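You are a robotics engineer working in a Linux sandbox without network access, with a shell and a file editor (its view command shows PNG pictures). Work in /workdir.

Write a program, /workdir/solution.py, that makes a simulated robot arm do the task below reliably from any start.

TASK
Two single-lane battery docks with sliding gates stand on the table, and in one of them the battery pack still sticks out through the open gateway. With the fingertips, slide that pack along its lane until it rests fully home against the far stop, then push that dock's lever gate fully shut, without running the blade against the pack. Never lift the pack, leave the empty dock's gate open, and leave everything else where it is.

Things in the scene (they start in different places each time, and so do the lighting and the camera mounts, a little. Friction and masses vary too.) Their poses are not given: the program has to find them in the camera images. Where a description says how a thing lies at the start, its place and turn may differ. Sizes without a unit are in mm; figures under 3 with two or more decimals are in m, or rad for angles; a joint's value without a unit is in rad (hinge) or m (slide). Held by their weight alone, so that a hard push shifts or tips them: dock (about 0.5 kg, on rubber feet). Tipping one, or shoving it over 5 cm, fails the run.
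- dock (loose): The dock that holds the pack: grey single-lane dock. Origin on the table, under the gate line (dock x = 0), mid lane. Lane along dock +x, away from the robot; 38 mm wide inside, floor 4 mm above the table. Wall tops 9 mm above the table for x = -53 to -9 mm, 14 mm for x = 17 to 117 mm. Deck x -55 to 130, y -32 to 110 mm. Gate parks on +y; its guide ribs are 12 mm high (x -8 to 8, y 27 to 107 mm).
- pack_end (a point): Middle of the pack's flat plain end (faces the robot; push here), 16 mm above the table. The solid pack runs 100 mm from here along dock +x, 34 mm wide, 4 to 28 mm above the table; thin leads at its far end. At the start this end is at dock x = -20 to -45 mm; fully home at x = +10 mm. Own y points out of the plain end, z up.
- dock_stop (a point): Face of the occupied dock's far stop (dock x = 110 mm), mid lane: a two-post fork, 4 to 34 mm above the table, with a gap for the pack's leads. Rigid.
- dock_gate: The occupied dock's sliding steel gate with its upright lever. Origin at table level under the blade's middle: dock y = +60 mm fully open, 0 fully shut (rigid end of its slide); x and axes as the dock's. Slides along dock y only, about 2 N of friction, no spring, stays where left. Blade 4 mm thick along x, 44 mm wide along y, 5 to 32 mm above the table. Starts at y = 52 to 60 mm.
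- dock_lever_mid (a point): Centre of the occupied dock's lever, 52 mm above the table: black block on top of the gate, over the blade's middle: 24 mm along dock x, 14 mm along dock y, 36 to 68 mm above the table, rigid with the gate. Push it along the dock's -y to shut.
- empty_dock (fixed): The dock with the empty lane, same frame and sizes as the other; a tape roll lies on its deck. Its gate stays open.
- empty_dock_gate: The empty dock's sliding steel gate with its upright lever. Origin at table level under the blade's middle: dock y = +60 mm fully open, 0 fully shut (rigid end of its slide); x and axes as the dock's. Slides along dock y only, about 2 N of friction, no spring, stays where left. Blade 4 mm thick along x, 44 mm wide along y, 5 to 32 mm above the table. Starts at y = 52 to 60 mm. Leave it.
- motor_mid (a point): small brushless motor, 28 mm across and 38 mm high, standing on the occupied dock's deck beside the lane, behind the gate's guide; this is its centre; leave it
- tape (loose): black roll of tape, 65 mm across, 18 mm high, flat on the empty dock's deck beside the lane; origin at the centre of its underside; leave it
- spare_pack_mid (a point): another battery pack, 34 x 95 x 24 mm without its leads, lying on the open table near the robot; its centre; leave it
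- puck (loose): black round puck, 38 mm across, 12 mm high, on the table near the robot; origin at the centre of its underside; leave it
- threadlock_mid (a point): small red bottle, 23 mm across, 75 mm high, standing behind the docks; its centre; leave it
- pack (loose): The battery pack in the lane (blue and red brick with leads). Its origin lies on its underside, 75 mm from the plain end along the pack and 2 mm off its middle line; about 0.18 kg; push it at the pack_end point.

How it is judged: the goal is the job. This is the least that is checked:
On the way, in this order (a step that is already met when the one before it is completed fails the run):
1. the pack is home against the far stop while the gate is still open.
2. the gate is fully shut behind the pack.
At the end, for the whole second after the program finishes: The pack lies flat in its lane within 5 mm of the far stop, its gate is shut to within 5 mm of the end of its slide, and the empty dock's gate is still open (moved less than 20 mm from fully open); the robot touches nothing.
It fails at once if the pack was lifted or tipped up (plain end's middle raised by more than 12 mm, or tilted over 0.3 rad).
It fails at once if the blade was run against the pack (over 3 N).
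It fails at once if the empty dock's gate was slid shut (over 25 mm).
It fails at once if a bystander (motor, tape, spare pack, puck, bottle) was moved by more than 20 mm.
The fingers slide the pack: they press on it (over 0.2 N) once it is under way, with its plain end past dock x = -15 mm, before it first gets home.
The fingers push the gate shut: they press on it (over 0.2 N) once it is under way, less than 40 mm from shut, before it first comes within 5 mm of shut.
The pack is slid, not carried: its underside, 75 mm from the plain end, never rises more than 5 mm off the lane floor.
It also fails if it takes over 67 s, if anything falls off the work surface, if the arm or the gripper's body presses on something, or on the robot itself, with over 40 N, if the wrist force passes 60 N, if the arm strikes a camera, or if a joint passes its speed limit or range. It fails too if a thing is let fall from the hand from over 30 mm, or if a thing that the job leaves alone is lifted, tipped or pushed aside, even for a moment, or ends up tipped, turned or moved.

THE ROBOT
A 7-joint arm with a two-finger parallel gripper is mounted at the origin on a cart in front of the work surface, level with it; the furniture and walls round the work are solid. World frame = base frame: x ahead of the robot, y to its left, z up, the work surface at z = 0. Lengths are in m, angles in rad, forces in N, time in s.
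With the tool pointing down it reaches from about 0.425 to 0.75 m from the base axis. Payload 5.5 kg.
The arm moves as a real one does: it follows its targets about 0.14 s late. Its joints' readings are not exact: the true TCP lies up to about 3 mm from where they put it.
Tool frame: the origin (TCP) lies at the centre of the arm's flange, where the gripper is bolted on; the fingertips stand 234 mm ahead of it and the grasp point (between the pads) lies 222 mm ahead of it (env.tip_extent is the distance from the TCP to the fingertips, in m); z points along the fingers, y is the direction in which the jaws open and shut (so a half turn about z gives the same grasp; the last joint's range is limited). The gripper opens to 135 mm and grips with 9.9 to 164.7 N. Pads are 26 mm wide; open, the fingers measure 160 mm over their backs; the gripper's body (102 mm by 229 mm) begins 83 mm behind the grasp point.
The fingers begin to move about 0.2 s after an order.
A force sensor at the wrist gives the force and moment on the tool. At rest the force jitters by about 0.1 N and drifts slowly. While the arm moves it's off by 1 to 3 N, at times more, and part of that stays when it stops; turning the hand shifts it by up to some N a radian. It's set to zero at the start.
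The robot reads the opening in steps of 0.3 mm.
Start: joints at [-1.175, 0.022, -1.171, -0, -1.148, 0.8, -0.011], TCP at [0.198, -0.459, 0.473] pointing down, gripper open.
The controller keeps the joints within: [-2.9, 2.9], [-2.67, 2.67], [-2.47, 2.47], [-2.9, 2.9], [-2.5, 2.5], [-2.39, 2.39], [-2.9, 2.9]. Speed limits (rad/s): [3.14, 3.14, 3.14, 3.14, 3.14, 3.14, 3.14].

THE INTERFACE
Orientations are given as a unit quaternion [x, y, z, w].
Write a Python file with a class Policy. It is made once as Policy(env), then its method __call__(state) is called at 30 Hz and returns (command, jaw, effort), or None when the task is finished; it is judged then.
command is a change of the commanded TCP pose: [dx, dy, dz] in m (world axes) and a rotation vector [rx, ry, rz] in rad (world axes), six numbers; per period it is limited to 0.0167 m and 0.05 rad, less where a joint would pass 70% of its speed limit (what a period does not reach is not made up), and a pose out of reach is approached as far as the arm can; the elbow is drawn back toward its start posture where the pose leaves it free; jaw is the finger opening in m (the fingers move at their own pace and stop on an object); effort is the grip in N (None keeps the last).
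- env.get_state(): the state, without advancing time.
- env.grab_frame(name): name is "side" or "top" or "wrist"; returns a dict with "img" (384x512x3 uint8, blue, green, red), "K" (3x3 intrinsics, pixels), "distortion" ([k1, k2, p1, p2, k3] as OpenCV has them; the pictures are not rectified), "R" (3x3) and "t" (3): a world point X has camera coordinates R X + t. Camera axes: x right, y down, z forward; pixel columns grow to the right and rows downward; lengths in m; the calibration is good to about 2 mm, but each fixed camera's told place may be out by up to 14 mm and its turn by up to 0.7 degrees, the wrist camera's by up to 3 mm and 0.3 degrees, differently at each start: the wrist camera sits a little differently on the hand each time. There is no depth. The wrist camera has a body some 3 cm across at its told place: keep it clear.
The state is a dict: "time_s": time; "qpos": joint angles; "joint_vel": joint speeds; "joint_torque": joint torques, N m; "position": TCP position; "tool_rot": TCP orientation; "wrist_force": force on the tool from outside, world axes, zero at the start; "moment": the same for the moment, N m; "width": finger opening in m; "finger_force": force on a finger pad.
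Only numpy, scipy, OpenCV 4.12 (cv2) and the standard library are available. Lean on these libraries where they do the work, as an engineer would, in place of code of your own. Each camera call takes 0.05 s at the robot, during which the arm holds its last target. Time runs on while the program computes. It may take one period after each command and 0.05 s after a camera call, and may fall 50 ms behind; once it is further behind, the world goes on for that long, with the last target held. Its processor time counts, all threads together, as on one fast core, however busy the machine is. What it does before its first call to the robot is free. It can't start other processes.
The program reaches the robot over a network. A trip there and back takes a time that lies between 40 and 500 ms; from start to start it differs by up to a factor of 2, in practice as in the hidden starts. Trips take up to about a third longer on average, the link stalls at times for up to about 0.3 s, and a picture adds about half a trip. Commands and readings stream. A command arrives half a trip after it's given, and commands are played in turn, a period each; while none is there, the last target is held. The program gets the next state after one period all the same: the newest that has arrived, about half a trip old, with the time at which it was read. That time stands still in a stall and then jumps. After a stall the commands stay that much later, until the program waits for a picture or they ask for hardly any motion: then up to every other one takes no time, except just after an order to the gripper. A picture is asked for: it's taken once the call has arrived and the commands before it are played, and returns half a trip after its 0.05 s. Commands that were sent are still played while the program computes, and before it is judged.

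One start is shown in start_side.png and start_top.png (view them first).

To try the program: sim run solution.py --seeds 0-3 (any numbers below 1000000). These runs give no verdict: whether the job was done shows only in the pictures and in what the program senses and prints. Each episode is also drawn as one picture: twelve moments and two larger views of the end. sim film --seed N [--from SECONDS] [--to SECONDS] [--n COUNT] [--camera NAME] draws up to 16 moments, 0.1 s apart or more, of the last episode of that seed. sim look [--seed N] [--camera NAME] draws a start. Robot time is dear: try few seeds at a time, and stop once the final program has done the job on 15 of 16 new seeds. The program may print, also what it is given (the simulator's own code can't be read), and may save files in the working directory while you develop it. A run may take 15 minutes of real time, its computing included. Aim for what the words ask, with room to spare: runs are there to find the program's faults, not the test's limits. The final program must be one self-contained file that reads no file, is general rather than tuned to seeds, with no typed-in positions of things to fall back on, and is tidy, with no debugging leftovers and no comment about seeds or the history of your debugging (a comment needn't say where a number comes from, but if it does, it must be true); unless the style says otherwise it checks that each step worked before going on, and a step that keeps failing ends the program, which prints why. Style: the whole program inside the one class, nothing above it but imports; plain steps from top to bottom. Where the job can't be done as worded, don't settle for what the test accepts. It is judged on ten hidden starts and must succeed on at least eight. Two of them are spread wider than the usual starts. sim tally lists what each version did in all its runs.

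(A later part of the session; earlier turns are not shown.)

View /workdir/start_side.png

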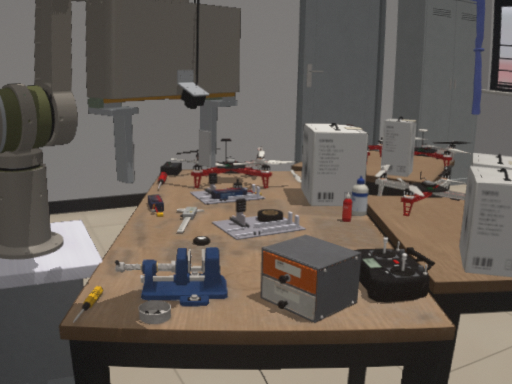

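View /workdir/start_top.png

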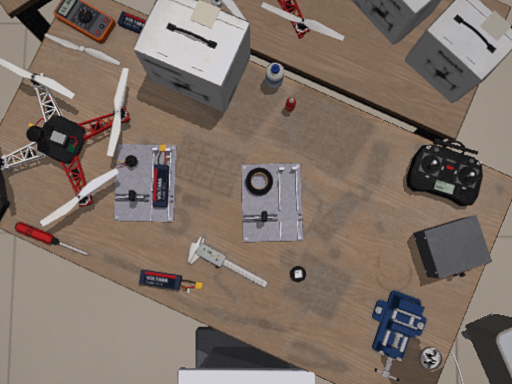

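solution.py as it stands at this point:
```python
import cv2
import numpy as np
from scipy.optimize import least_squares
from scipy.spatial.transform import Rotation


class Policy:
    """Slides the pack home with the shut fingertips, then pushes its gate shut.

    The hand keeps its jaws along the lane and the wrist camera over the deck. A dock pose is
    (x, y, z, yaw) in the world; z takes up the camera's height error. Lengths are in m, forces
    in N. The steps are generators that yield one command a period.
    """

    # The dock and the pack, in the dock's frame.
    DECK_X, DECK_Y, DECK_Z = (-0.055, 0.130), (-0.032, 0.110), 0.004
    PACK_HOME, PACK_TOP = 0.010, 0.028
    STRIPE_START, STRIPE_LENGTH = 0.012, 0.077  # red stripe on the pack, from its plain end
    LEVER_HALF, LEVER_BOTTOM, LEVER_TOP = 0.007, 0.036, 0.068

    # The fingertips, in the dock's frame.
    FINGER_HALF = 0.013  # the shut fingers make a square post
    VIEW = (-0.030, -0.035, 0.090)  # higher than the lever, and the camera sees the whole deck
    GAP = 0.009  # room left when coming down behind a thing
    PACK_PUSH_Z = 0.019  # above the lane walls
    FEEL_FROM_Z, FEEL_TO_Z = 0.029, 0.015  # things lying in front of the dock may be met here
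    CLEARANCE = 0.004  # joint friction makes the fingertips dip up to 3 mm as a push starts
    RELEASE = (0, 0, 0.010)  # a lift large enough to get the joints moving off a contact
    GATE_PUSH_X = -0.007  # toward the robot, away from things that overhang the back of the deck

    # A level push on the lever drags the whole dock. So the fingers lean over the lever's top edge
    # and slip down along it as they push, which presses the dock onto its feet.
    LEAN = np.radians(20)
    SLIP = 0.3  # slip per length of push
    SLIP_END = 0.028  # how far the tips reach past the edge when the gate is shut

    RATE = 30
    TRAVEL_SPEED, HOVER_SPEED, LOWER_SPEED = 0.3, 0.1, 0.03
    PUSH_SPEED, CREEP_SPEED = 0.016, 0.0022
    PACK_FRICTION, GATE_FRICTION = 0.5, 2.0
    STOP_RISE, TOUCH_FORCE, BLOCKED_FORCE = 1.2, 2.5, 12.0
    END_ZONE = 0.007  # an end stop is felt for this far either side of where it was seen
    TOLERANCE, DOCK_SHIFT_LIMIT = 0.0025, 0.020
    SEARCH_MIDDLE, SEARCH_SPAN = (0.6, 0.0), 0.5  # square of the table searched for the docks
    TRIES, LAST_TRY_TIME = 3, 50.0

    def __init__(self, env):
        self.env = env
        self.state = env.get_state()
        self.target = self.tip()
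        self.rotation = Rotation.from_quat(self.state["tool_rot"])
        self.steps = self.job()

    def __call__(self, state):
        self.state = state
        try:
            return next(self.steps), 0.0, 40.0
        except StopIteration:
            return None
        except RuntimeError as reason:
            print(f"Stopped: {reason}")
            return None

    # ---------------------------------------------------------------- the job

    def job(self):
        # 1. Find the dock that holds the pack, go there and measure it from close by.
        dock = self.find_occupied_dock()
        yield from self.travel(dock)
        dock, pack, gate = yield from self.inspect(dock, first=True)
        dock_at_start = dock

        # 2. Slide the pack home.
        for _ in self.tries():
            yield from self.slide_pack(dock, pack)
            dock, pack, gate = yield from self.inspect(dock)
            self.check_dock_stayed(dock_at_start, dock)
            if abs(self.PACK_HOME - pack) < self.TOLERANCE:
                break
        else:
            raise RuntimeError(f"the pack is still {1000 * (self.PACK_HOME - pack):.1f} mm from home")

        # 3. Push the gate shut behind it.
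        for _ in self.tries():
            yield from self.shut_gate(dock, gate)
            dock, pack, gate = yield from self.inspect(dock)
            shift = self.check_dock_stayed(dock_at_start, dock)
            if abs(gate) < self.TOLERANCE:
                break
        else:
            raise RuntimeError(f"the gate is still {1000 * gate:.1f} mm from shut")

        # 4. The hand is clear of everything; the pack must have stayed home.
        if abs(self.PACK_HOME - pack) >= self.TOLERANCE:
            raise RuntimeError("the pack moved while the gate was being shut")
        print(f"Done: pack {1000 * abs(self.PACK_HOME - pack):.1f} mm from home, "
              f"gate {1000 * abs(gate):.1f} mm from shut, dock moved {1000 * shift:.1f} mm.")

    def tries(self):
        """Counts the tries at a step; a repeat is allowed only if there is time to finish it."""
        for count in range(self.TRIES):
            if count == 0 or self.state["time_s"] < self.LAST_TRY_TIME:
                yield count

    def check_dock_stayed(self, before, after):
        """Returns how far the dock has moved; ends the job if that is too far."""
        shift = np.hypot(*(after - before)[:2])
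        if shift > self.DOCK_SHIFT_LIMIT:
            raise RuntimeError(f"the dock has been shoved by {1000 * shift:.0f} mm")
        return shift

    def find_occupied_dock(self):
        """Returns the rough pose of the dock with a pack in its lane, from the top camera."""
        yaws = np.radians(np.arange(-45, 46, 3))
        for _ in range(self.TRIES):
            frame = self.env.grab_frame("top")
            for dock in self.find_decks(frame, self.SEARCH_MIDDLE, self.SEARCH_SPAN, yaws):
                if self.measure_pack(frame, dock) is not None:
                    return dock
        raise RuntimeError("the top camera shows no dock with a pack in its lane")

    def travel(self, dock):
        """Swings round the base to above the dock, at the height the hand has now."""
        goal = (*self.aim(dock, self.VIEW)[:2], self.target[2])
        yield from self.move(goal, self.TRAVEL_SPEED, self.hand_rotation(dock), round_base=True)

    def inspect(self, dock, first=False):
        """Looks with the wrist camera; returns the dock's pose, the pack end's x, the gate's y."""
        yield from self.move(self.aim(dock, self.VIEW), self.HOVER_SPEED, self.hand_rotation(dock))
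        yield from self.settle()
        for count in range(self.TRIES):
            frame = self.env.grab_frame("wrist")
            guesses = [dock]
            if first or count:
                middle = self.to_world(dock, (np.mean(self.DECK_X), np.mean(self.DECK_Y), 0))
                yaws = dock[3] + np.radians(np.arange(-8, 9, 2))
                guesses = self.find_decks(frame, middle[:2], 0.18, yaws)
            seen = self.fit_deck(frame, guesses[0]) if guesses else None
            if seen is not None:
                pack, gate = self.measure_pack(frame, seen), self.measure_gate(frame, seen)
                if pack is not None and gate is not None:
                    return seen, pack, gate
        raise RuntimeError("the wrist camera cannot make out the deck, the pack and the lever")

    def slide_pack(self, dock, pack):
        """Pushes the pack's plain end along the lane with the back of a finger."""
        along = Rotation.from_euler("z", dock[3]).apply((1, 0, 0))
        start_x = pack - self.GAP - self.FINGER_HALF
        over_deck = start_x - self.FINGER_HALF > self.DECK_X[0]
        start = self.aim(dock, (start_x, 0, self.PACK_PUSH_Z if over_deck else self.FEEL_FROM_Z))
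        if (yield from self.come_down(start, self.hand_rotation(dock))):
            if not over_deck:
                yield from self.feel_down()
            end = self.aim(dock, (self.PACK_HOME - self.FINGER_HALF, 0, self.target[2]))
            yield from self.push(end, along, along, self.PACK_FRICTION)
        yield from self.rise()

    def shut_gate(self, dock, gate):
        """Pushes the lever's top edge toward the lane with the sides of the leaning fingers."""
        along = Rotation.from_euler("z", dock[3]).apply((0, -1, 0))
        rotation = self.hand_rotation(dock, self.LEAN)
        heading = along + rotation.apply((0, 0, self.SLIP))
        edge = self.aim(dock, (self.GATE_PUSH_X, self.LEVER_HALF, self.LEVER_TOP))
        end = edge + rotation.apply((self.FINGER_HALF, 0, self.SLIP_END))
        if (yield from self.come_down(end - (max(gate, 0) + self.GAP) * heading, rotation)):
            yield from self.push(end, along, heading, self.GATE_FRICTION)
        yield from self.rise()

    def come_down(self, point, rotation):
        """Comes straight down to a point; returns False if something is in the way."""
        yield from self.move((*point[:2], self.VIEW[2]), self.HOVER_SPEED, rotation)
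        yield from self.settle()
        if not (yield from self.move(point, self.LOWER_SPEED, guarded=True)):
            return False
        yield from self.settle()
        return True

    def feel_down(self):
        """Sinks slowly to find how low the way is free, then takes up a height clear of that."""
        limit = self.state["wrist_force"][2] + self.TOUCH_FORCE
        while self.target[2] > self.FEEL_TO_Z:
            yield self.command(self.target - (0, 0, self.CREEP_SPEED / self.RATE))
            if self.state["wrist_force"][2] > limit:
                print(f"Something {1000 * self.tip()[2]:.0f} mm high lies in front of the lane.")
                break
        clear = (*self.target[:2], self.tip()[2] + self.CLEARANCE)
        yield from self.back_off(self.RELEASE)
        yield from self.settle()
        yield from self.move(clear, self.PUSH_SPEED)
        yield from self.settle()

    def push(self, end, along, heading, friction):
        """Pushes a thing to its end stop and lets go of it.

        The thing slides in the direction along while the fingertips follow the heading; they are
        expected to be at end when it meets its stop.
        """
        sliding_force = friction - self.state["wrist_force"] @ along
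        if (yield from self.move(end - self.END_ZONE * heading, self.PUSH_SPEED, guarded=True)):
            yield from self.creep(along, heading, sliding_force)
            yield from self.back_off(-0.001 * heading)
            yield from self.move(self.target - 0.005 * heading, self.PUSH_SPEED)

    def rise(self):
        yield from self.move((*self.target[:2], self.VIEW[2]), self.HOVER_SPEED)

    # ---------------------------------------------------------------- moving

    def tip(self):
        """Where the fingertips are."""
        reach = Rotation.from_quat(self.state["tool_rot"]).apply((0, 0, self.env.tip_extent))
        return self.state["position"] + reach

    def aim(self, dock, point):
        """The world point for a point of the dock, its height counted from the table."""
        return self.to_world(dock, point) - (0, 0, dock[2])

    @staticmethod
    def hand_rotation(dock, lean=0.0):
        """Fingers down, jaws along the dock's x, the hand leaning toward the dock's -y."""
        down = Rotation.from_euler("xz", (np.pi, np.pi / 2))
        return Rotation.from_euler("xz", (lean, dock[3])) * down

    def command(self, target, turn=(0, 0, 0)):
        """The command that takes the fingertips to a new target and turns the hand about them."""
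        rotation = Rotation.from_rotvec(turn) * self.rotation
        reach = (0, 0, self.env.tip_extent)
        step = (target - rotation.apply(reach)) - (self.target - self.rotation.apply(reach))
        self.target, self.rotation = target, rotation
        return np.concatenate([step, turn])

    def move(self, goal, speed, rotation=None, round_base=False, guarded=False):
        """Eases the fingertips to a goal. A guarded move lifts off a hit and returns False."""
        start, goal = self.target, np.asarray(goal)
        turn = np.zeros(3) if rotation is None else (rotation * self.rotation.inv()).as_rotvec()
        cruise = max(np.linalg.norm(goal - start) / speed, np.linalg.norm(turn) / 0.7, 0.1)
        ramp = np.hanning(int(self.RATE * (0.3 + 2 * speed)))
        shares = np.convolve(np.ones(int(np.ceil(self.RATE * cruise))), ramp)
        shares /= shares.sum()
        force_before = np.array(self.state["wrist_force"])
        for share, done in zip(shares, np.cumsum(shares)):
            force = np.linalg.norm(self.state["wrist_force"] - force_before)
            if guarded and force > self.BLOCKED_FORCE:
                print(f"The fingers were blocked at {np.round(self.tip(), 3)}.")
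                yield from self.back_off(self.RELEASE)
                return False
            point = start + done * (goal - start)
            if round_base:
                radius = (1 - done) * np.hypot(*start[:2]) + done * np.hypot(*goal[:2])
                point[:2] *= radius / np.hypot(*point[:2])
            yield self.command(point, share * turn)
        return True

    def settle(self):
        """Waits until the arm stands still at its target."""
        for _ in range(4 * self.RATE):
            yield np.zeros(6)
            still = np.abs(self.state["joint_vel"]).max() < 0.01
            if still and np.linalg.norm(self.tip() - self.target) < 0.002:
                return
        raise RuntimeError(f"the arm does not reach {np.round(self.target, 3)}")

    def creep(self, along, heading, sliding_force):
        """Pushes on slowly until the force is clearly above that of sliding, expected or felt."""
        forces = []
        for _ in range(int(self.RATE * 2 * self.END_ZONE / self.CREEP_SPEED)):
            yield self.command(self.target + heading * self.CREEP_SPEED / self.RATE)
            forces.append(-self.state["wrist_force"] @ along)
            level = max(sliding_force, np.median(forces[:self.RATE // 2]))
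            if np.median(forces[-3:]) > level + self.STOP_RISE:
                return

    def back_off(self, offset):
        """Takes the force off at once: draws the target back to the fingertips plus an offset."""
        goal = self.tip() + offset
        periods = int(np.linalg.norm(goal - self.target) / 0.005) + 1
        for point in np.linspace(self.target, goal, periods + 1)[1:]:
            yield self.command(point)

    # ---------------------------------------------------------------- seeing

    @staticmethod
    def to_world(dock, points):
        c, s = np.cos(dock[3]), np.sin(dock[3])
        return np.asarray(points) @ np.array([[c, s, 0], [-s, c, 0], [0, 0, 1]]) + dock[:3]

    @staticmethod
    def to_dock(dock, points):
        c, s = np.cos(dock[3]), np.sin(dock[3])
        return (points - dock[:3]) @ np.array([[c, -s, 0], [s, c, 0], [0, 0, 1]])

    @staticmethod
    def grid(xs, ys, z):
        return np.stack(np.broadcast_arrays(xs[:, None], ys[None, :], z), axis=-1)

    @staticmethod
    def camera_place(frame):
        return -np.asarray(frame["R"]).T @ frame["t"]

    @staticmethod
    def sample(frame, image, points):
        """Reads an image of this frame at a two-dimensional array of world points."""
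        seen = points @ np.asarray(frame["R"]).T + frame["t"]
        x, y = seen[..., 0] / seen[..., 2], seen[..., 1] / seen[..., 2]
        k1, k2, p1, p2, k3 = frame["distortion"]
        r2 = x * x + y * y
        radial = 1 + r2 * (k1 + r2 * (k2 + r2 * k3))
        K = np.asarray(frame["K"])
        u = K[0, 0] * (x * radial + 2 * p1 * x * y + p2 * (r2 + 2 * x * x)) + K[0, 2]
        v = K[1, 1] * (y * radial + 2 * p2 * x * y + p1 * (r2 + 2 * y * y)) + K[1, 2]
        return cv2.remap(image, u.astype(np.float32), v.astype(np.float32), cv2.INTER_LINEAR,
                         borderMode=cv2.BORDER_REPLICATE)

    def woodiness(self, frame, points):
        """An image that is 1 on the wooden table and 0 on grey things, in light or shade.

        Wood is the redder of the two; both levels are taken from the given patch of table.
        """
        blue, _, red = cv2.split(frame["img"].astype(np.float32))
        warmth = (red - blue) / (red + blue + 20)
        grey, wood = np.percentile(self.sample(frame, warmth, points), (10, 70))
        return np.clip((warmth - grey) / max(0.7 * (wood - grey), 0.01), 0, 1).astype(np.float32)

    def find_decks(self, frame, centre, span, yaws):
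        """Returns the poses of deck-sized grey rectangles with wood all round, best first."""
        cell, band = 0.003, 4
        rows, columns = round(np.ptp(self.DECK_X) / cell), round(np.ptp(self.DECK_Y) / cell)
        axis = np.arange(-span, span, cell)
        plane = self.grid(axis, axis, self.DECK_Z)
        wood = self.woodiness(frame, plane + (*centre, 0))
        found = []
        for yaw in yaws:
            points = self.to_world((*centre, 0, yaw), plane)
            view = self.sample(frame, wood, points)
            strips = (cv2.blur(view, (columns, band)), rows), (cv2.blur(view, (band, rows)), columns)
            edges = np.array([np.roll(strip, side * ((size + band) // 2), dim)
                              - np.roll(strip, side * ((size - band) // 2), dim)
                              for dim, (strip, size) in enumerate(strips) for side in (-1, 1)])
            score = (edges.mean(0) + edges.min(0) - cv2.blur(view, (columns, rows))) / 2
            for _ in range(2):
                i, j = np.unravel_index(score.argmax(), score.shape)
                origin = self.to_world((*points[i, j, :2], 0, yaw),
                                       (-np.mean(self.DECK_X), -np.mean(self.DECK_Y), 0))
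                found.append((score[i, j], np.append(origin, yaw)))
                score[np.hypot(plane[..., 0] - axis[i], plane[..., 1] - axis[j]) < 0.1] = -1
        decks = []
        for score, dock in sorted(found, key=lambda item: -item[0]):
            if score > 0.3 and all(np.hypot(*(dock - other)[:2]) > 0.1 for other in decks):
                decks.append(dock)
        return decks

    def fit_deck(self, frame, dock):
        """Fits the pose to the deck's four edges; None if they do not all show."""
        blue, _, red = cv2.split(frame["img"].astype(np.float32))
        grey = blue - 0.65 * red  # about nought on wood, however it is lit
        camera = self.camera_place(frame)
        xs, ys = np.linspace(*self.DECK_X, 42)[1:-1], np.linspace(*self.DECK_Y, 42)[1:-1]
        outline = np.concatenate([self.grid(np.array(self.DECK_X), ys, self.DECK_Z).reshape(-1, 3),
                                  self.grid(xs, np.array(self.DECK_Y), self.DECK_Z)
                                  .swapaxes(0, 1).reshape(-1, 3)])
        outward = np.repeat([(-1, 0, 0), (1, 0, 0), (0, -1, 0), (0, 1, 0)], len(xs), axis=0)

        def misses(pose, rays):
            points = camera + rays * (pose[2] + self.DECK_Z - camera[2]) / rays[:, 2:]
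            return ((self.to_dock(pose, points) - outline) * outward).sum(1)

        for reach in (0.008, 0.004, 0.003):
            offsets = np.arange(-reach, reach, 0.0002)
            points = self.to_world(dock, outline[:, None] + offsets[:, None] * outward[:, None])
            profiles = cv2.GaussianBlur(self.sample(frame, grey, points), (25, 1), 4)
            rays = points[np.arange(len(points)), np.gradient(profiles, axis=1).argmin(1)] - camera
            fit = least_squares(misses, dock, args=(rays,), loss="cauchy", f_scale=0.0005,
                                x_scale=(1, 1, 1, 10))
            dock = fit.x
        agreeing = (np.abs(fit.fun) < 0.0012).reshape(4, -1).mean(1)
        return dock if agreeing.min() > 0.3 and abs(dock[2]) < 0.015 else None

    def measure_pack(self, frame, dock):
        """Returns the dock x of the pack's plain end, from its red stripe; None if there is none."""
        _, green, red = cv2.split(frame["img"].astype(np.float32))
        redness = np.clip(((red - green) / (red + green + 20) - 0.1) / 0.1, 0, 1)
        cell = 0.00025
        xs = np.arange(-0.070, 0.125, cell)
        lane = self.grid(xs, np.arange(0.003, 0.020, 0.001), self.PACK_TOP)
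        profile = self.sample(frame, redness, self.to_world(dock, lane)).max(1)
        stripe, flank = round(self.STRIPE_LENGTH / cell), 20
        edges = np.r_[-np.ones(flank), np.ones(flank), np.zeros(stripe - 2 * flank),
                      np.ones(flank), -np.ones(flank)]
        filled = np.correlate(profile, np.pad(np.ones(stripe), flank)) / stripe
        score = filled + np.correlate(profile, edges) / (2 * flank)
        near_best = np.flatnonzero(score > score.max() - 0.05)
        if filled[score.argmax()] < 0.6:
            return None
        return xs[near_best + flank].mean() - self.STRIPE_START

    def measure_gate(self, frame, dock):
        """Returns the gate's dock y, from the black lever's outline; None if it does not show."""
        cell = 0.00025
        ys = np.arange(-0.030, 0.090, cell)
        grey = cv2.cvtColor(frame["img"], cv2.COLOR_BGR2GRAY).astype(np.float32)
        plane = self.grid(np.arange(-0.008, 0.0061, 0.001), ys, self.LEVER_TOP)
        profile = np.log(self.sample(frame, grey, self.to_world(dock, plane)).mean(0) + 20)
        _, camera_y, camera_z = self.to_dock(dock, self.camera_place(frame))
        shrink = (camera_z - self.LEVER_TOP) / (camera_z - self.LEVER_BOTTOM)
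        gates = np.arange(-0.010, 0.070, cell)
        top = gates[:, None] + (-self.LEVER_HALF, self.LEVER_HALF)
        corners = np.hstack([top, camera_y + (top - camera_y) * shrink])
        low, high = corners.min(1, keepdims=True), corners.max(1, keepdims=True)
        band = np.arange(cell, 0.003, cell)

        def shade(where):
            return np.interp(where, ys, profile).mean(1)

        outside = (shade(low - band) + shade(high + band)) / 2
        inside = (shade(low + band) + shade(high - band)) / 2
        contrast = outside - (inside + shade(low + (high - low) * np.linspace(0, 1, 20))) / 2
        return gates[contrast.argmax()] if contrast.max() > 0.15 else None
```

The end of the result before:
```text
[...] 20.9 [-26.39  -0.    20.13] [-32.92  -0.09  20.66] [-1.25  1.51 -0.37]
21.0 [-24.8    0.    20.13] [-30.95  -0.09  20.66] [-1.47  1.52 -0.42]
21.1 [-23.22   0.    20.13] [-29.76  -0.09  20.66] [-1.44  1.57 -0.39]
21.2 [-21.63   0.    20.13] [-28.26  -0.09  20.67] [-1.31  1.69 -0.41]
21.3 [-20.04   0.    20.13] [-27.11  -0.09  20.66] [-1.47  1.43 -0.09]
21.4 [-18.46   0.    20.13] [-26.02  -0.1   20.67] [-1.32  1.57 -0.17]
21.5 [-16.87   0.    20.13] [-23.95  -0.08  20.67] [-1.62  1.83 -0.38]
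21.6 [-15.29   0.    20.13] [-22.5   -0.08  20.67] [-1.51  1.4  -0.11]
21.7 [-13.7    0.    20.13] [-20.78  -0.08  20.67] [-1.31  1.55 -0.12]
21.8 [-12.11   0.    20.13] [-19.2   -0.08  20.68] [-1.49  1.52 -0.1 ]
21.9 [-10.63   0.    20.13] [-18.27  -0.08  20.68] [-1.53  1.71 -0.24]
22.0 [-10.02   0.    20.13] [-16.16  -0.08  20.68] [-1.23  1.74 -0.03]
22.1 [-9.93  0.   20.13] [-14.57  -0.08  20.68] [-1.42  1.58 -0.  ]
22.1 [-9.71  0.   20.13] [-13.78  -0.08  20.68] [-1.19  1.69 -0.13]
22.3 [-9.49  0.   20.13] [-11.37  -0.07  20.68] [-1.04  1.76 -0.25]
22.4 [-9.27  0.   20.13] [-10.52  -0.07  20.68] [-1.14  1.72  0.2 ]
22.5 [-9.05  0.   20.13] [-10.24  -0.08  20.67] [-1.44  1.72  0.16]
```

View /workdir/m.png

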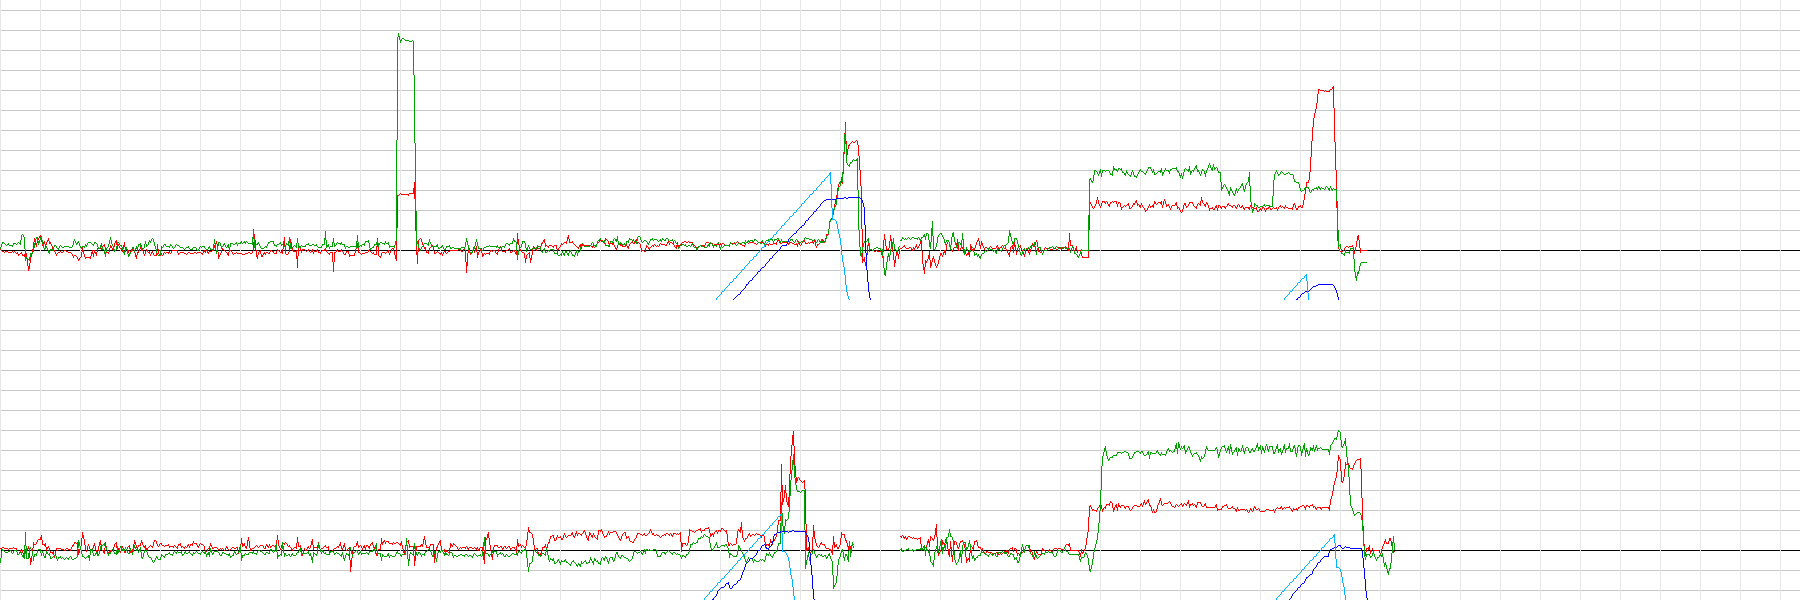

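```bash
cd /workdir; sed -i 's/CLEARANCE = 0.004  # joint friction makes the fingertips dip up to 3 mm as a push starts/CLEARANCE = 0.0045  # joint friction makes the fingertips dip about 3 mm as a push starts/' solution.py; sed -n 1,275p solution.py; sim run solution.py --seeds 2000-2004
```

```text
import cv2
import numpy as np
from scipy.optimize import least_squares
from scipy.spatial.transform import Rotation


class Policy:
    """Slides the pack home with the shut fingertips, then pushes its gate shut.

    The hand keeps its jaws along the lane and the wrist camera over the deck. A dock pose is
    (x, y, z, yaw) in the world; z takes up the camera's height error. Lengths are in m, forces
    in N. The steps are generators that yield one command a period.
    """

    # The dock and the pack, in the dock's frame.
    DECK_X, DECK_Y, DECK_Z = (-0.055, 0.130), (-0.032, 0.110), 0.004
    PACK_HOME, PACK_TOP = 0.010, 0.028
    STRIPE_START, STRIPE_LENGTH = 0.012, 0.077  # red stripe on the pack, from its plain end
    LEVER_HALF, LEVER_BOTTOM, LEVER_TOP = 0.007, 0.036, 0.068

    # The fingertips, in the dock's frame.
    FINGER_HALF = 0.013  # the shut fingers make a square post
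    VIEW = (-0.030, -0.035, 0.090)  # higher than the lever, and the camera sees the whole deck
    GAP = 0.009  # room left when coming down behind a thing
    PACK_PUSH_Z = 0.019  # above the lane walls
    FEEL_FROM_Z, FEEL_TO_Z = 0.029, 0.015  # things lying in front of the dock may be met here
    CLEARANCE = 0.0045  # joint friction makes the fingertips dip about 3 mm as a push starts
    RELEASE = (0, 0, 0.010)  # a lift large enough to get the joints moving off a contact
    GATE_PUSH_X = -0.007  # toward the robot, away from things that overhang the back of the deck

    # A level push on the lever drags the whole dock. So the fingers lean over the lever's top edge
    # and slip down along it as they push, which presses the dock onto its feet.
    LEAN = np.radians(20)
    SLIP = 0.3  # slip per length of push
    SLIP_END = 0.028  # how far the tips reach past the edge when the gate is shut

    RATE = 30
    TRAVEL_SPEED, HOVER_SPEED, LOWER_SPEED = 0.3, 0.1, 0.03
    PUSH_SPEED, CREEP_SPEED = 0.016, 0.0022
    PACK_FRICTION, GATE_FRICTION = 0.5, 2.0
    STOP_RISE, TOUCH_FORCE, BLOCKED_FORCE = 1.2, 2.5, 12.0
    END_ZONE = 0.007  # an end stop is felt for this far either side of where it was seen
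    TOLERANCE, DOCK_SHIFT_LIMIT = 0.0025, 0.020
    SEARCH_MIDDLE, SEARCH_SPAN = (0.6, 0.0), 0.5  # square of the table searched for the docks
    TRIES, LAST_TRY_TIME = 3, 50.0

    def __init__(self, env):
        self.env = env
        self.state = env.get_state()
        self.target = self.tip()
        self.rotation = Rotation.from_quat(self.state["tool_rot"])
        self.steps = self.job()

    def __call__(self, state):
        self.state = state
        try:
            return next(self.steps), 0.0, 40.0
        except StopIteration:
            return None
        except RuntimeError as reason:
            print(f"Stopped: {reason}")
            return None

    # ---------------------------------------------------------------- the job

    def job(self):
        # 1. Find the dock that holds the pack, go there and measure it from close by.
        dock = self.find_occupied_dock()
        yield from self.travel(dock)
        dock, pack, gate = yield from self.inspect(dock, first=True)
        dock_at_start = dock

        # 2. Slide the pack home.
        for _ in self.tries():
            yield from self.slide_pack(dock, pack)
            dock, pack, gate = yield from self.inspect(dock)
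            self.check_dock_stayed(dock_at_start, dock)
            if abs(self.PACK_HOME - pack) < self.TOLERANCE:
                break
        else:
            raise RuntimeError(f"the pack is still {1000 * (self.PACK_HOME - pack):.1f} mm from home")

        # 3. Push the gate shut behind it.
        for _ in self.tries():
            yield from self.shut_gate(dock, gate)
            dock, pack, gate = yield from self.inspect(dock)
            shift = self.check_dock_stayed(dock_at_start, dock)
            if abs(gate) < self.TOLERANCE:
                break
        else:
            raise RuntimeError(f"the gate is still {1000 * gate:.1f} mm from shut")

        # 4. The hand is clear of everything; the pack must have stayed home.
        if abs(self.PACK_HOME - pack) >= self.TOLERANCE:
            raise RuntimeError("the pack moved while the gate was being shut")
        print(f"Done: pack {1000 * abs(self.PACK_HOME - pack):.1f} mm from home, "
              f"gate {1000 * abs(gate):.1f} mm from shut, dock moved {1000 * shift:.1f} mm.")

    def tries(self):
        """Counts the tries at a step; a repeat is allowed only if there is time to finish it."""
        for count in range(self.TRIES):
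            if count == 0 or self.state["time_s"] < self.LAST_TRY_TIME:
                yield count

    def check_dock_stayed(self, before, after):
        """Returns how far the dock has moved; ends the job if that is too far."""
        shift = np.hypot(*(after - before)[:2])
        if shift > self.DOCK_SHIFT_LIMIT:
            raise RuntimeError(f"the dock has been shoved by {1000 * shift:.0f} mm")
        return shift

    def find_occupied_dock(self):
        """Returns the rough pose of the dock with a pack in its lane, from the top camera."""
        yaws = np.radians(np.arange(-45, 46, 3))
        for _ in range(self.TRIES):
            frame = self.env.grab_frame("top")
            for dock in self.find_decks(frame, self.SEARCH_MIDDLE, self.SEARCH_SPAN, yaws):
                if self.measure_pack(frame, dock) is not None:
                    return dock
        raise RuntimeError("the top camera shows no dock with a pack in its lane")

    def travel(self, dock):
        """Swings round the base to above the dock, at the height the hand has now."""
        goal = (*self.aim(dock, self.VIEW)[:2], self.target[2])
        yield from self.move(goal, self.TRAVEL_SPEED, self.hand_rotation(dock), round_base=True)

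    def inspect(self, dock, first=False):
        """Looks with the wrist camera; returns the dock's pose, the pack end's x, the gate's y."""
        yield from self.move(self.aim(dock, self.VIEW), self.HOVER_SPEED, self.hand_rotation(dock))
        yield from self.settle()
        for count in range(self.TRIES):
            frame = self.env.grab_frame("wrist")
            guesses = [dock]
            if first or count:
                middle = self.to_world(dock, (np.mean(self.DECK_X), np.mean(self.DECK_Y), 0))
                yaws = dock[3] + np.radians(np.arange(-8, 9, 2))
                guesses = self.find_decks(frame, middle[:2], 0.18, yaws)
            seen = self.fit_deck(frame, guesses[0]) if guesses else None
            if seen is not None:
                pack, gate = self.measure_pack(frame, seen), self.measure_gate(frame, seen)
                if pack is not None and gate is not None:
                    return seen, pack, gate
        raise RuntimeError("the wrist camera cannot make out the deck, the pack and the lever")

    def slide_pack(self, dock, pack):
        """Pushes the pack's plain end along the lane with the back of a finger."""
        along = Rotation.from_euler("z", dock[3]).apply((1, 0, 0))
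        start_x = pack - self.GAP - self.FINGER_HALF
        over_deck = start_x - self.FINGER_HALF > self.DECK_X[0]
        start = self.aim(dock, (start_x, 0, self.PACK_PUSH_Z if over_deck else self.FEEL_FROM_Z))
        if (yield from self.come_down(start, self.hand_rotation(dock))):
            if not over_deck:
                yield from self.feel_down()
            end = self.aim(dock, (self.PACK_HOME - self.FINGER_HALF, 0, self.target[2]))
            yield from self.push(end, along, along, self.PACK_FRICTION)
        yield from self.rise()

    def shut_gate(self, dock, gate):
        """Pushes the lever's top edge toward the lane with the sides of the leaning fingers."""
        along = Rotation.from_euler("z", dock[3]).apply((0, -1, 0))
        rotation = self.hand_rotation(dock, self.LEAN)
        heading = along + rotation.apply((0, 0, self.SLIP))
        edge = self.aim(dock, (self.GATE_PUSH_X, self.LEVER_HALF, self.LEVER_TOP))
        end = edge + rotation.apply((self.FINGER_HALF, 0, self.SLIP_END))
        if (yield from self.come_down(end - (max(gate, 0) + self.GAP) * heading, rotation)):
            yield from self.push(end, along, heading, self.GATE_FRICTION)
        yield from self.rise()

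    def come_down(self, point, rotation):
        """Comes straight down to a point; returns False if something is in the way."""
        yield from self.move((*point[:2], self.VIEW[2]), self.HOVER_SPEED, rotation)
        yield from self.settle()
        if not (yield from self.move(point, self.LOWER_SPEED, guarded=True)):
            return False
        yield from self.settle()
        return True

    def feel_down(self):
        """Sinks slowly to find how low the way is free, then takes up a height clear of that."""
        limit = self.state["wrist_force"][2] + self.TOUCH_FORCE
        while self.target[2] > self.FEEL_TO_Z:
            yield self.command(self.target - (0, 0, self.CREEP_SPEED / self.RATE))
            if self.state["wrist_force"][2] > limit:
                print(f"Something {1000 * self.tip()[2]:.0f} mm high lies in front of the lane.")
                break
        clear = (*self.target[:2], self.tip()[2] + self.CLEARANCE)
        yield from self.back_off(self.RELEASE)
        yield from self.settle()
        yield from self.move(clear, self.PUSH_SPEED)
        yield from self.settle()

    def push(self, end, along, heading, friction):
        """Pushes a thing to its end stop and lets go of it.

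        The thing slides in the direction along while the fingertips follow the heading; they are
        expected to be at end when it meets its stop.
        """
        sliding_force = friction - self.state["wrist_force"] @ along
        if (yield from self.move(end - self.END_ZONE * heading, self.PUSH_SPEED, guarded=True)):
            yield from self.creep(along, heading, sliding_force)
            yield from self.back_off(-0.001 * heading)
            yield from self.move(self.target - 0.005 * heading, self.PUSH_SPEED)

    def rise(self):
        yield from self.move((*self.target[:2], self.VIEW[2]), self.HOVER_SPEED)

    # ---------------------------------------------------------------- moving

    def tip(self):
        """Where the fingertips are."""
        reach = Rotation.from_quat(self.state["tool_rot"]).apply((0, 0, self.env.tip_extent))
        return self.state["position"] + reach

    def aim(self, dock, point):
        """The world point for a point of the dock, its height counted from the table."""
        return self.to_world(dock, point) - (0, 0, dock[2])

    @staticmethod
    def hand_rotation(dock, lean=0.0):
        """Fingers down, jaws along the dock's x, the hand leaning toward the dock's -y."""
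        down = Rotation.from_euler("xz", (np.pi, np.pi / 2))
        return Rotation.from_euler("xz", (lean, dock[3])) * down

    def command(self, target, turn=(0, 0, 0)):
        """The command that takes the fingertips to a new target and turns the hand about them."""
        rotation = Rotation.from_rotvec(turn) * self.rotation
        reach = (0, 0, self.env.tip_extent)
        step = (target - rotation.apply(reach)) - (self.target - self.rotation.apply(reach))
        self.target, self.rotation = target, rotation
        return np.concatenate([step, turn])

    def move(self, goal, speed, rotation=None, round_base=False, guarded=False):
        """Eases the fingertips to a goal. A guarded move lifts off a hit and returns False."""
        start, goal = self.target, np.asarray(goal)
        turn = np.zeros(3) if rotation is None else (rotation * self.rotation.inv()).as_rotvec()
        cruise = max(np.linalg.norm(goal - start) / speed, np.linalg.norm(turn) / 0.7, 0.1)
        ramp = np.hanning(int(self.RATE * (0.3 + 2 * speed)))
        shares = np.convolve(np.ones(int(np.ceil(self.RATE * cruise))), ramp)
        shares /= shares.sum()
        force_before = np.array(self.state["wrist_force"])
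        for share, done in zip(shares, np.cumsum(shares)):
            force = np.linalg.norm(self.state["wrist_force"] - force_before)
            if guarded and force > self.BLOCKED_FORCE:
                print(f"The fingers were blocked at {np.round(self.tip(), 3)}.")
                yield from self.back_off(self.RELEASE)
                return False
            point = start + done * (goal - start)
            if round_base:
                radius = (1 - done) * np.hypot(*start[:2]) + done * np.hypot(*goal[:2])
                point[:2] *= radius / np.hypot(*point[:2])
            yield self.command(point, share * turn)
        return True

    def settle(self):
        """Waits until the arm stands still at its target."""
        for _ in range(4 * self.RATE):
            yield np.zeros(6)
            still = np.abs(self.state["joint_vel"]).max() < 0.01
            if still and np.linalg.norm(self.tip() - self.target) < 0.002:
                return
        raise RuntimeError(f"the arm does not reach {np.round(self.target, 3)}")

    def creep(self, along, heading, sliding_force):
        """Pushes on slowly until the force is clearly above that of sliding, expected or felt."""
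        forces = []
        for _ in range(int(self.RATE * 2 * self.END_ZONE / self.CREEP_SPEED)):
            yield self.command(self.target + heading * self.CREEP_SPEED / self.RATE)
            forces.append(-self.state["wrist_force"] @ along)
            level = max(sliding_force, np.median(forces[:self.RATE // 2]))
            if np.median(forces[-3:]) > level + self.STOP_RISE:
                return

    def back_off(self, offset):
        """Takes the force off at once: draws the target back to the fingertips plus an offset."""
        goal = self.tip() + offset
seed 2000: ran (46.17 s, 0.27 s of it while the program computed)
  peaks (forces smoothed over 0.04 s; joint_speed as a share of its limit): {'wrist_N': 9.25, 'joint_speed': 0.29}
  printed:
    Done: pack 0.1 mm from home, gate 0.8 mm from shut, dock moved 0.9 mm.
seed 2001: ran (45.18 s, 0.29 s of it while the program computed)
  peaks (forces smoothed over 0.04 s; joint_speed as a share of its limit): {'wrist_N': 9.46, 'joint_speed': 0.23}
  printed:
    Done: pack 0.0 mm from home, gate 1.0 mm from shut, dock moved 0.1 mm.
seed 2002: ran (47.07 s, 0.25 s of it while the program computed)
  peaks (forces smoothed over 0.04 s; joint_speed as a share of its limit): {'wrist_N': 7.15, 'joint_speed': 0.34}
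  printed:
    Done: pack 0.3 mm from home, gate 0.3 mm from shut, dock moved 1.3 mm.
seed 2003: ran (46.02 s, 0.16 s of it while the program computed)
  peaks (forces smoothed over 0.04 s; joint_speed as a share of its limit): {'wrist_N': 8.68, 'joint_speed': 0.23}
  printed:
    Done: pack 0.1 mm from home, gate 0.3 mm from shut, dock moved 0.9 mm.
seed 2004: ran (45.02 s, 0.23 s of it while the program computed)
  peaks (forces smoothed over 0.04 s; joint_speed as a share of its limit): {'wrist_N': 9.28, 'joint_speed': 0.26}
  printed:
    Done: pack 0.1 mm from home, gate 0.3 mm from shut, dock moved 0.1 mm.
seed 2000 drawn, picture: /workdir/pics/film_33_2000.png
seed 2001 drawn, picture: /workdir/pics/film_33_2001.png
seed 2002 drawn, picture: /workdir/pics/film_33_2002.png
seed 2003 drawn, picture: /workdir/pics/film_33_2003.png
seed 2004 drawn, picture: /workdir/pics/film_33_2004.png
5 run
```

```bash
cd /workdir; sim run solution.py --seeds 2005-2010
```

```text
seed 2005: ran (47.72 s, 0.3 s of it while the program computed)
  peaks (forces smoothed over 0.04 s; joint_speed as a share of its limit): {'wrist_N': 7.76, 'joint_speed': 0.25}
  printed:
    Done: pack 0.1 mm from home, gate 0.5 mm from shut, dock moved 1.5 mm.
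seed 2006: ran (46.68 s, 0.19 s of it while the program computed)
  peaks (forces smoothed over 0.04 s; joint_speed as a share of its limit): {'wrist_N': 9.35, 'joint_speed': 0.3}
  printed:
    Done: pack 0.1 mm from home, gate 0.8 mm from shut, dock moved 0.3 mm.
seed 2007: ran (45.03 s, 0.25 s of it while the program computed)
  peaks (forces smoothed over 0.04 s; joint_speed as a share of its limit): {'wrist_N': 9.85, 'joint_speed': 0.27}
  printed:
    Done: pack 0.1 mm from home, gate 0.5 mm from shut, dock moved 0.3 mm.
seed 2008: ran (44.71 s, 0.27 s of it while the program computed)
  peaks (forces smoothed over 0.04 s; joint_speed as a share of its limit): {'wrist_N': 11.15, 'joint_speed': 0.35}
  printed:
    Done: pack 0.1 mm from home, gate 0.5 mm from shut, dock moved 1.1 mm.
seed 2009: ran (42.21 s, 0.29 s of it while the program computed)
  peaks (forces smoothed over 0.04 s; joint_speed as a share of its limit): {'wrist_N': 9.38, 'joint_speed': 0.29}
  printed:
    Done: pack 0.1 mm from home, gate 1.0 mm from shut, dock moved 0.2 mm.
seed 2010: ran (45.14 s, 0.24 s of it while the program computed)
  peaks (forces smoothed over 0.04 s; joint_speed as a share of its limit): {'wrist_N': 9.64, 'joint_speed': 0.27}
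  printed:
    Done: pack 0.2 mm from home, gate 0.2 mm from shut, dock moved 0.2 mm.
seed 2005 drawn, picture: /workdir/pics/film_39_2005.png
seed 2006 drawn, picture: /workdir/pics/film_39_2006.png
seed 2007 drawn, picture: /workdir/pics/film_39_2007.png
seed 2008 drawn, picture: /workdir/pics/film_39_2008.png
seed 2009 drawn, picture: /workdir/pics/film_39_2009.png
seed 2010 drawn, picture: /workdir/pics/film_39_2010.png
6 run
```

```bash
cd /workdir; sim run solution.py --seeds 2011-2015; sim tally; python3 -c "
import cv2,glob,numpy as np
f=sorted(glob.glob('pics/film_*_20[01][0-9].png'),key=lambda s:s[-8:])
print(len(f))
t=[]
for x in f:
    a=cv2.imread(x); t.append(np.hstack([cv2.resize(a[700:960,200:520],(320,260)),cv2.resize(a[740:1060,720:1120],(325,260))]))
t+=[t[0]*0]*2
cv2.imwrite('m.png',np.vstack([np.hstack(t[i:i+3]) for i in range(0,18,3)]))"
```

View /workdir/m.png

```text
seed 2011: ran (45.37 s, 0.16 s of it while the program computed)
  peaks (forces smoothed over 0.04 s; joint_speed as a share of its limit): {'wrist_N': 9.28, 'joint_speed': 0.31}
  printed:
    Done: pack 0.0 mm from home, gate 0.3 mm from shut, dock moved 0.1 mm.
seed 2012: ran (48.2 s, 0.33 s of it while the program computed)
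  peaks (forces smoothed over 0.04 s; joint_speed as a share of its limit): {'wrist_N': 14.0, 'joint_speed': 0.32}
  printed:
    Done: pack 0.1 mm from home, gate 0.5 mm from shut, dock moved 0.3 mm.
seed 2013: ran (44.71 s, 0.27 s of it while the program computed)
  peaks (forces smoothed over 0.04 s; joint_speed as a share of its limit): {'wrist_N': 8.4, 'joint_speed': 0.23}
  printed:
    Done: pack 0.0 mm from home, gate 0.5 mm from shut, dock moved 0.1 mm.
seed 2014: ran (44.78 s, 0.23 s of it while the program computed)
  peaks (forces smoothed over 0.04 s; joint_speed as a share of its limit): {'wrist_N': 10.53, 'joint_speed': 0.29}
  printed:
    Done: pack 0.1 mm from home, gate 0.8 mm from shut, dock moved 0.2 mm.
seed 2015: ran (44.56 s, 0.38 s of it while the program computed)
  peaks (forces smoothed over 0.04 s; joint_speed as a share of its limit): {'wrist_N': 9.22, 'joint_speed': 0.23}
  printed:
    Done: pack 0.3 mm from home, gate 0.0 mm from shut, dock moved 0.2 mm.
seed 2011 drawn, picture: /workdir/pics/film_44_2011.png
seed 2012 drawn, picture: /workdir/pics/film_44_2012.png
seed 2013 drawn, picture: /workdir/pics/film_44_2013.png
seed 2014 drawn, picture: /workdir/pics/film_44_2014.png
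seed 2015 drawn, picture: /workdir/pics/film_44_2015.png
5 run
versions 1-1: 1 runs
version 2, probe1.py: 1 runs, on seeds 11; peak wrist force 1 N, highest fall 0 mm, largest shift of a thing to be left alone 0 mm
version 3, dbg.py: 2 runs, on seeds 0-1; peak wrist force 7 N, highest fall 0 mm, largest shift of a thing to be left alone 62 mm
version 4, dbg.py: 2 runs, on seeds 0-1; peak wrist force 10 N, highest fall 0 mm, largest shift of a thing to be left alone 1 mm
version 5, dbg.py: 5 runs, on seeds 11,20,58,76,114; peak wrist force 10 N, highest fall 0 mm, largest shift of a thing to be left alone 0 mm
version 6, dbg.py: 1 runs, on seeds 2; peak wrist force 12 N, highest fall 0 mm, largest shift of a thing to be left alone 0 mm
version 7, solution.py: 10 runs, on seeds 1000-1009; peak wrist force 61 N, highest fall 0 mm, largest shift of a thing to be left alone 0 mm
version 8, dbg.py: 1 runs, on seeds 1009; peak wrist force 60 N, highest fall 0 mm, largest shift of a thing to be left alone 0 mm
version 9, dbg.py: 1 runs, on seeds 1009; peak wrist force 9 N, highest fall 0 mm, largest shift of a thing to be left alone 0 mm
version 10, dbg.py: 1 runs, on seeds 28; peak wrist force 8 N, highest fall 0 mm, largest shift of a thing to be left alone 1 mm
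version 11, dbg.py: 1 runs, on seeds 1009; peak wrist force 44 N, highest fall 0 mm, largest shift of a thing to be left alone 0 mm
version 12, dbg.py: 2 runs, on seeds 4,1009; peak wrist force 11 N, highest fall 0 mm, largest shift of a thing to be left alone 0 mm
version 13, solution.py as it stands: 16 runs, on seeds 2000-2015; peak wrist force 14 N, highest fall 0 mm, largest shift of a thing to be left alone 1 mm
16
```

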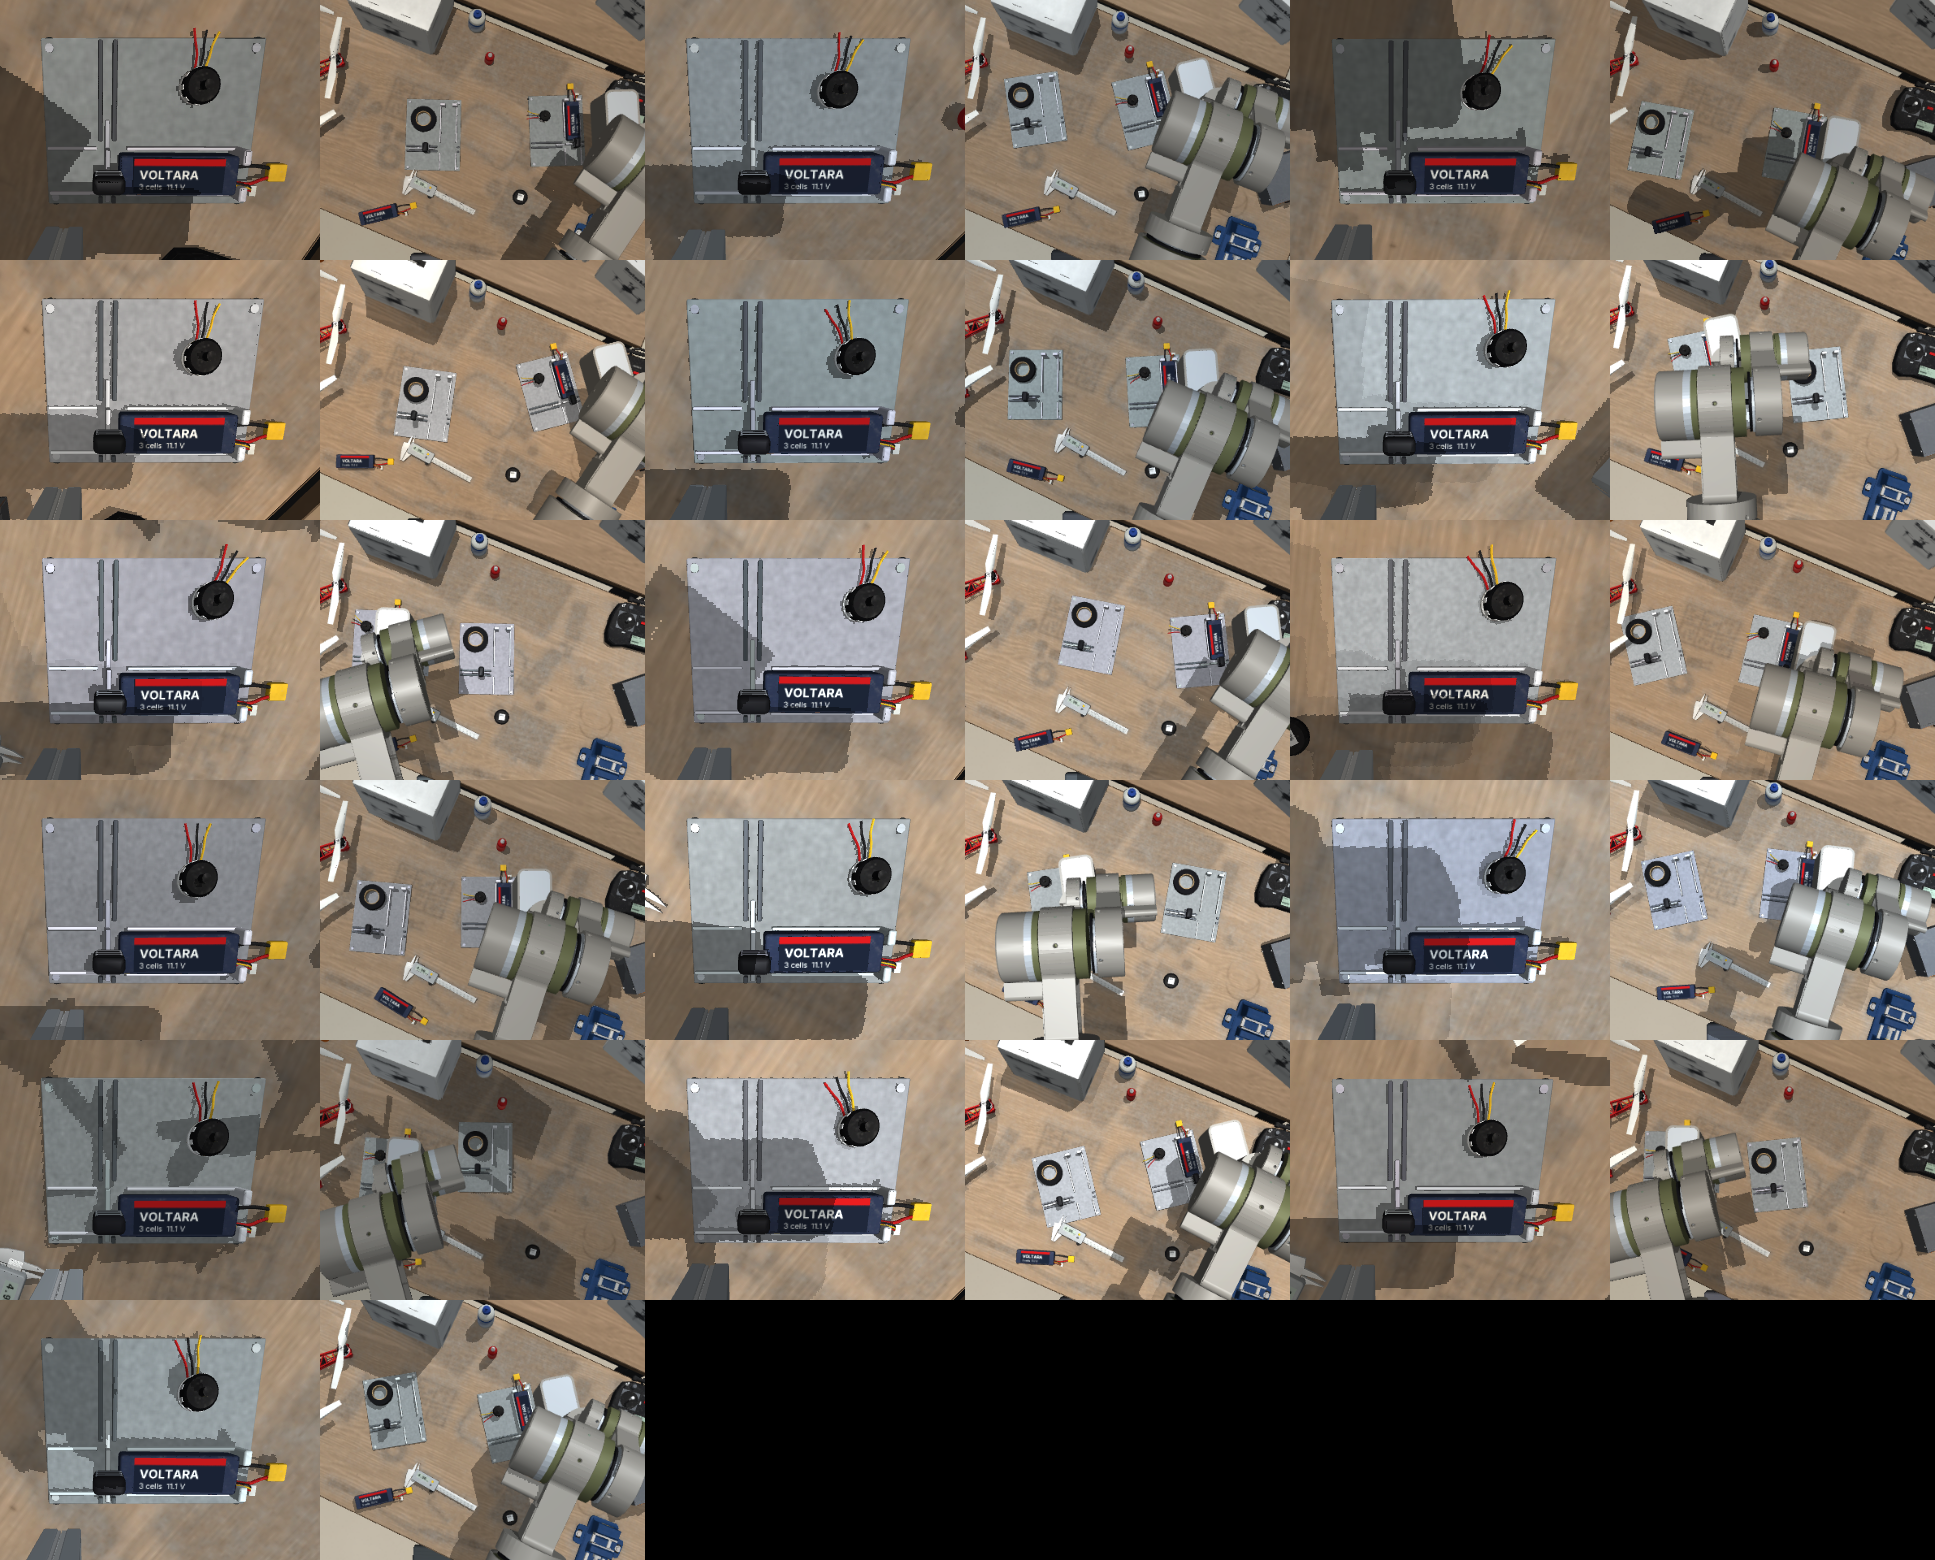

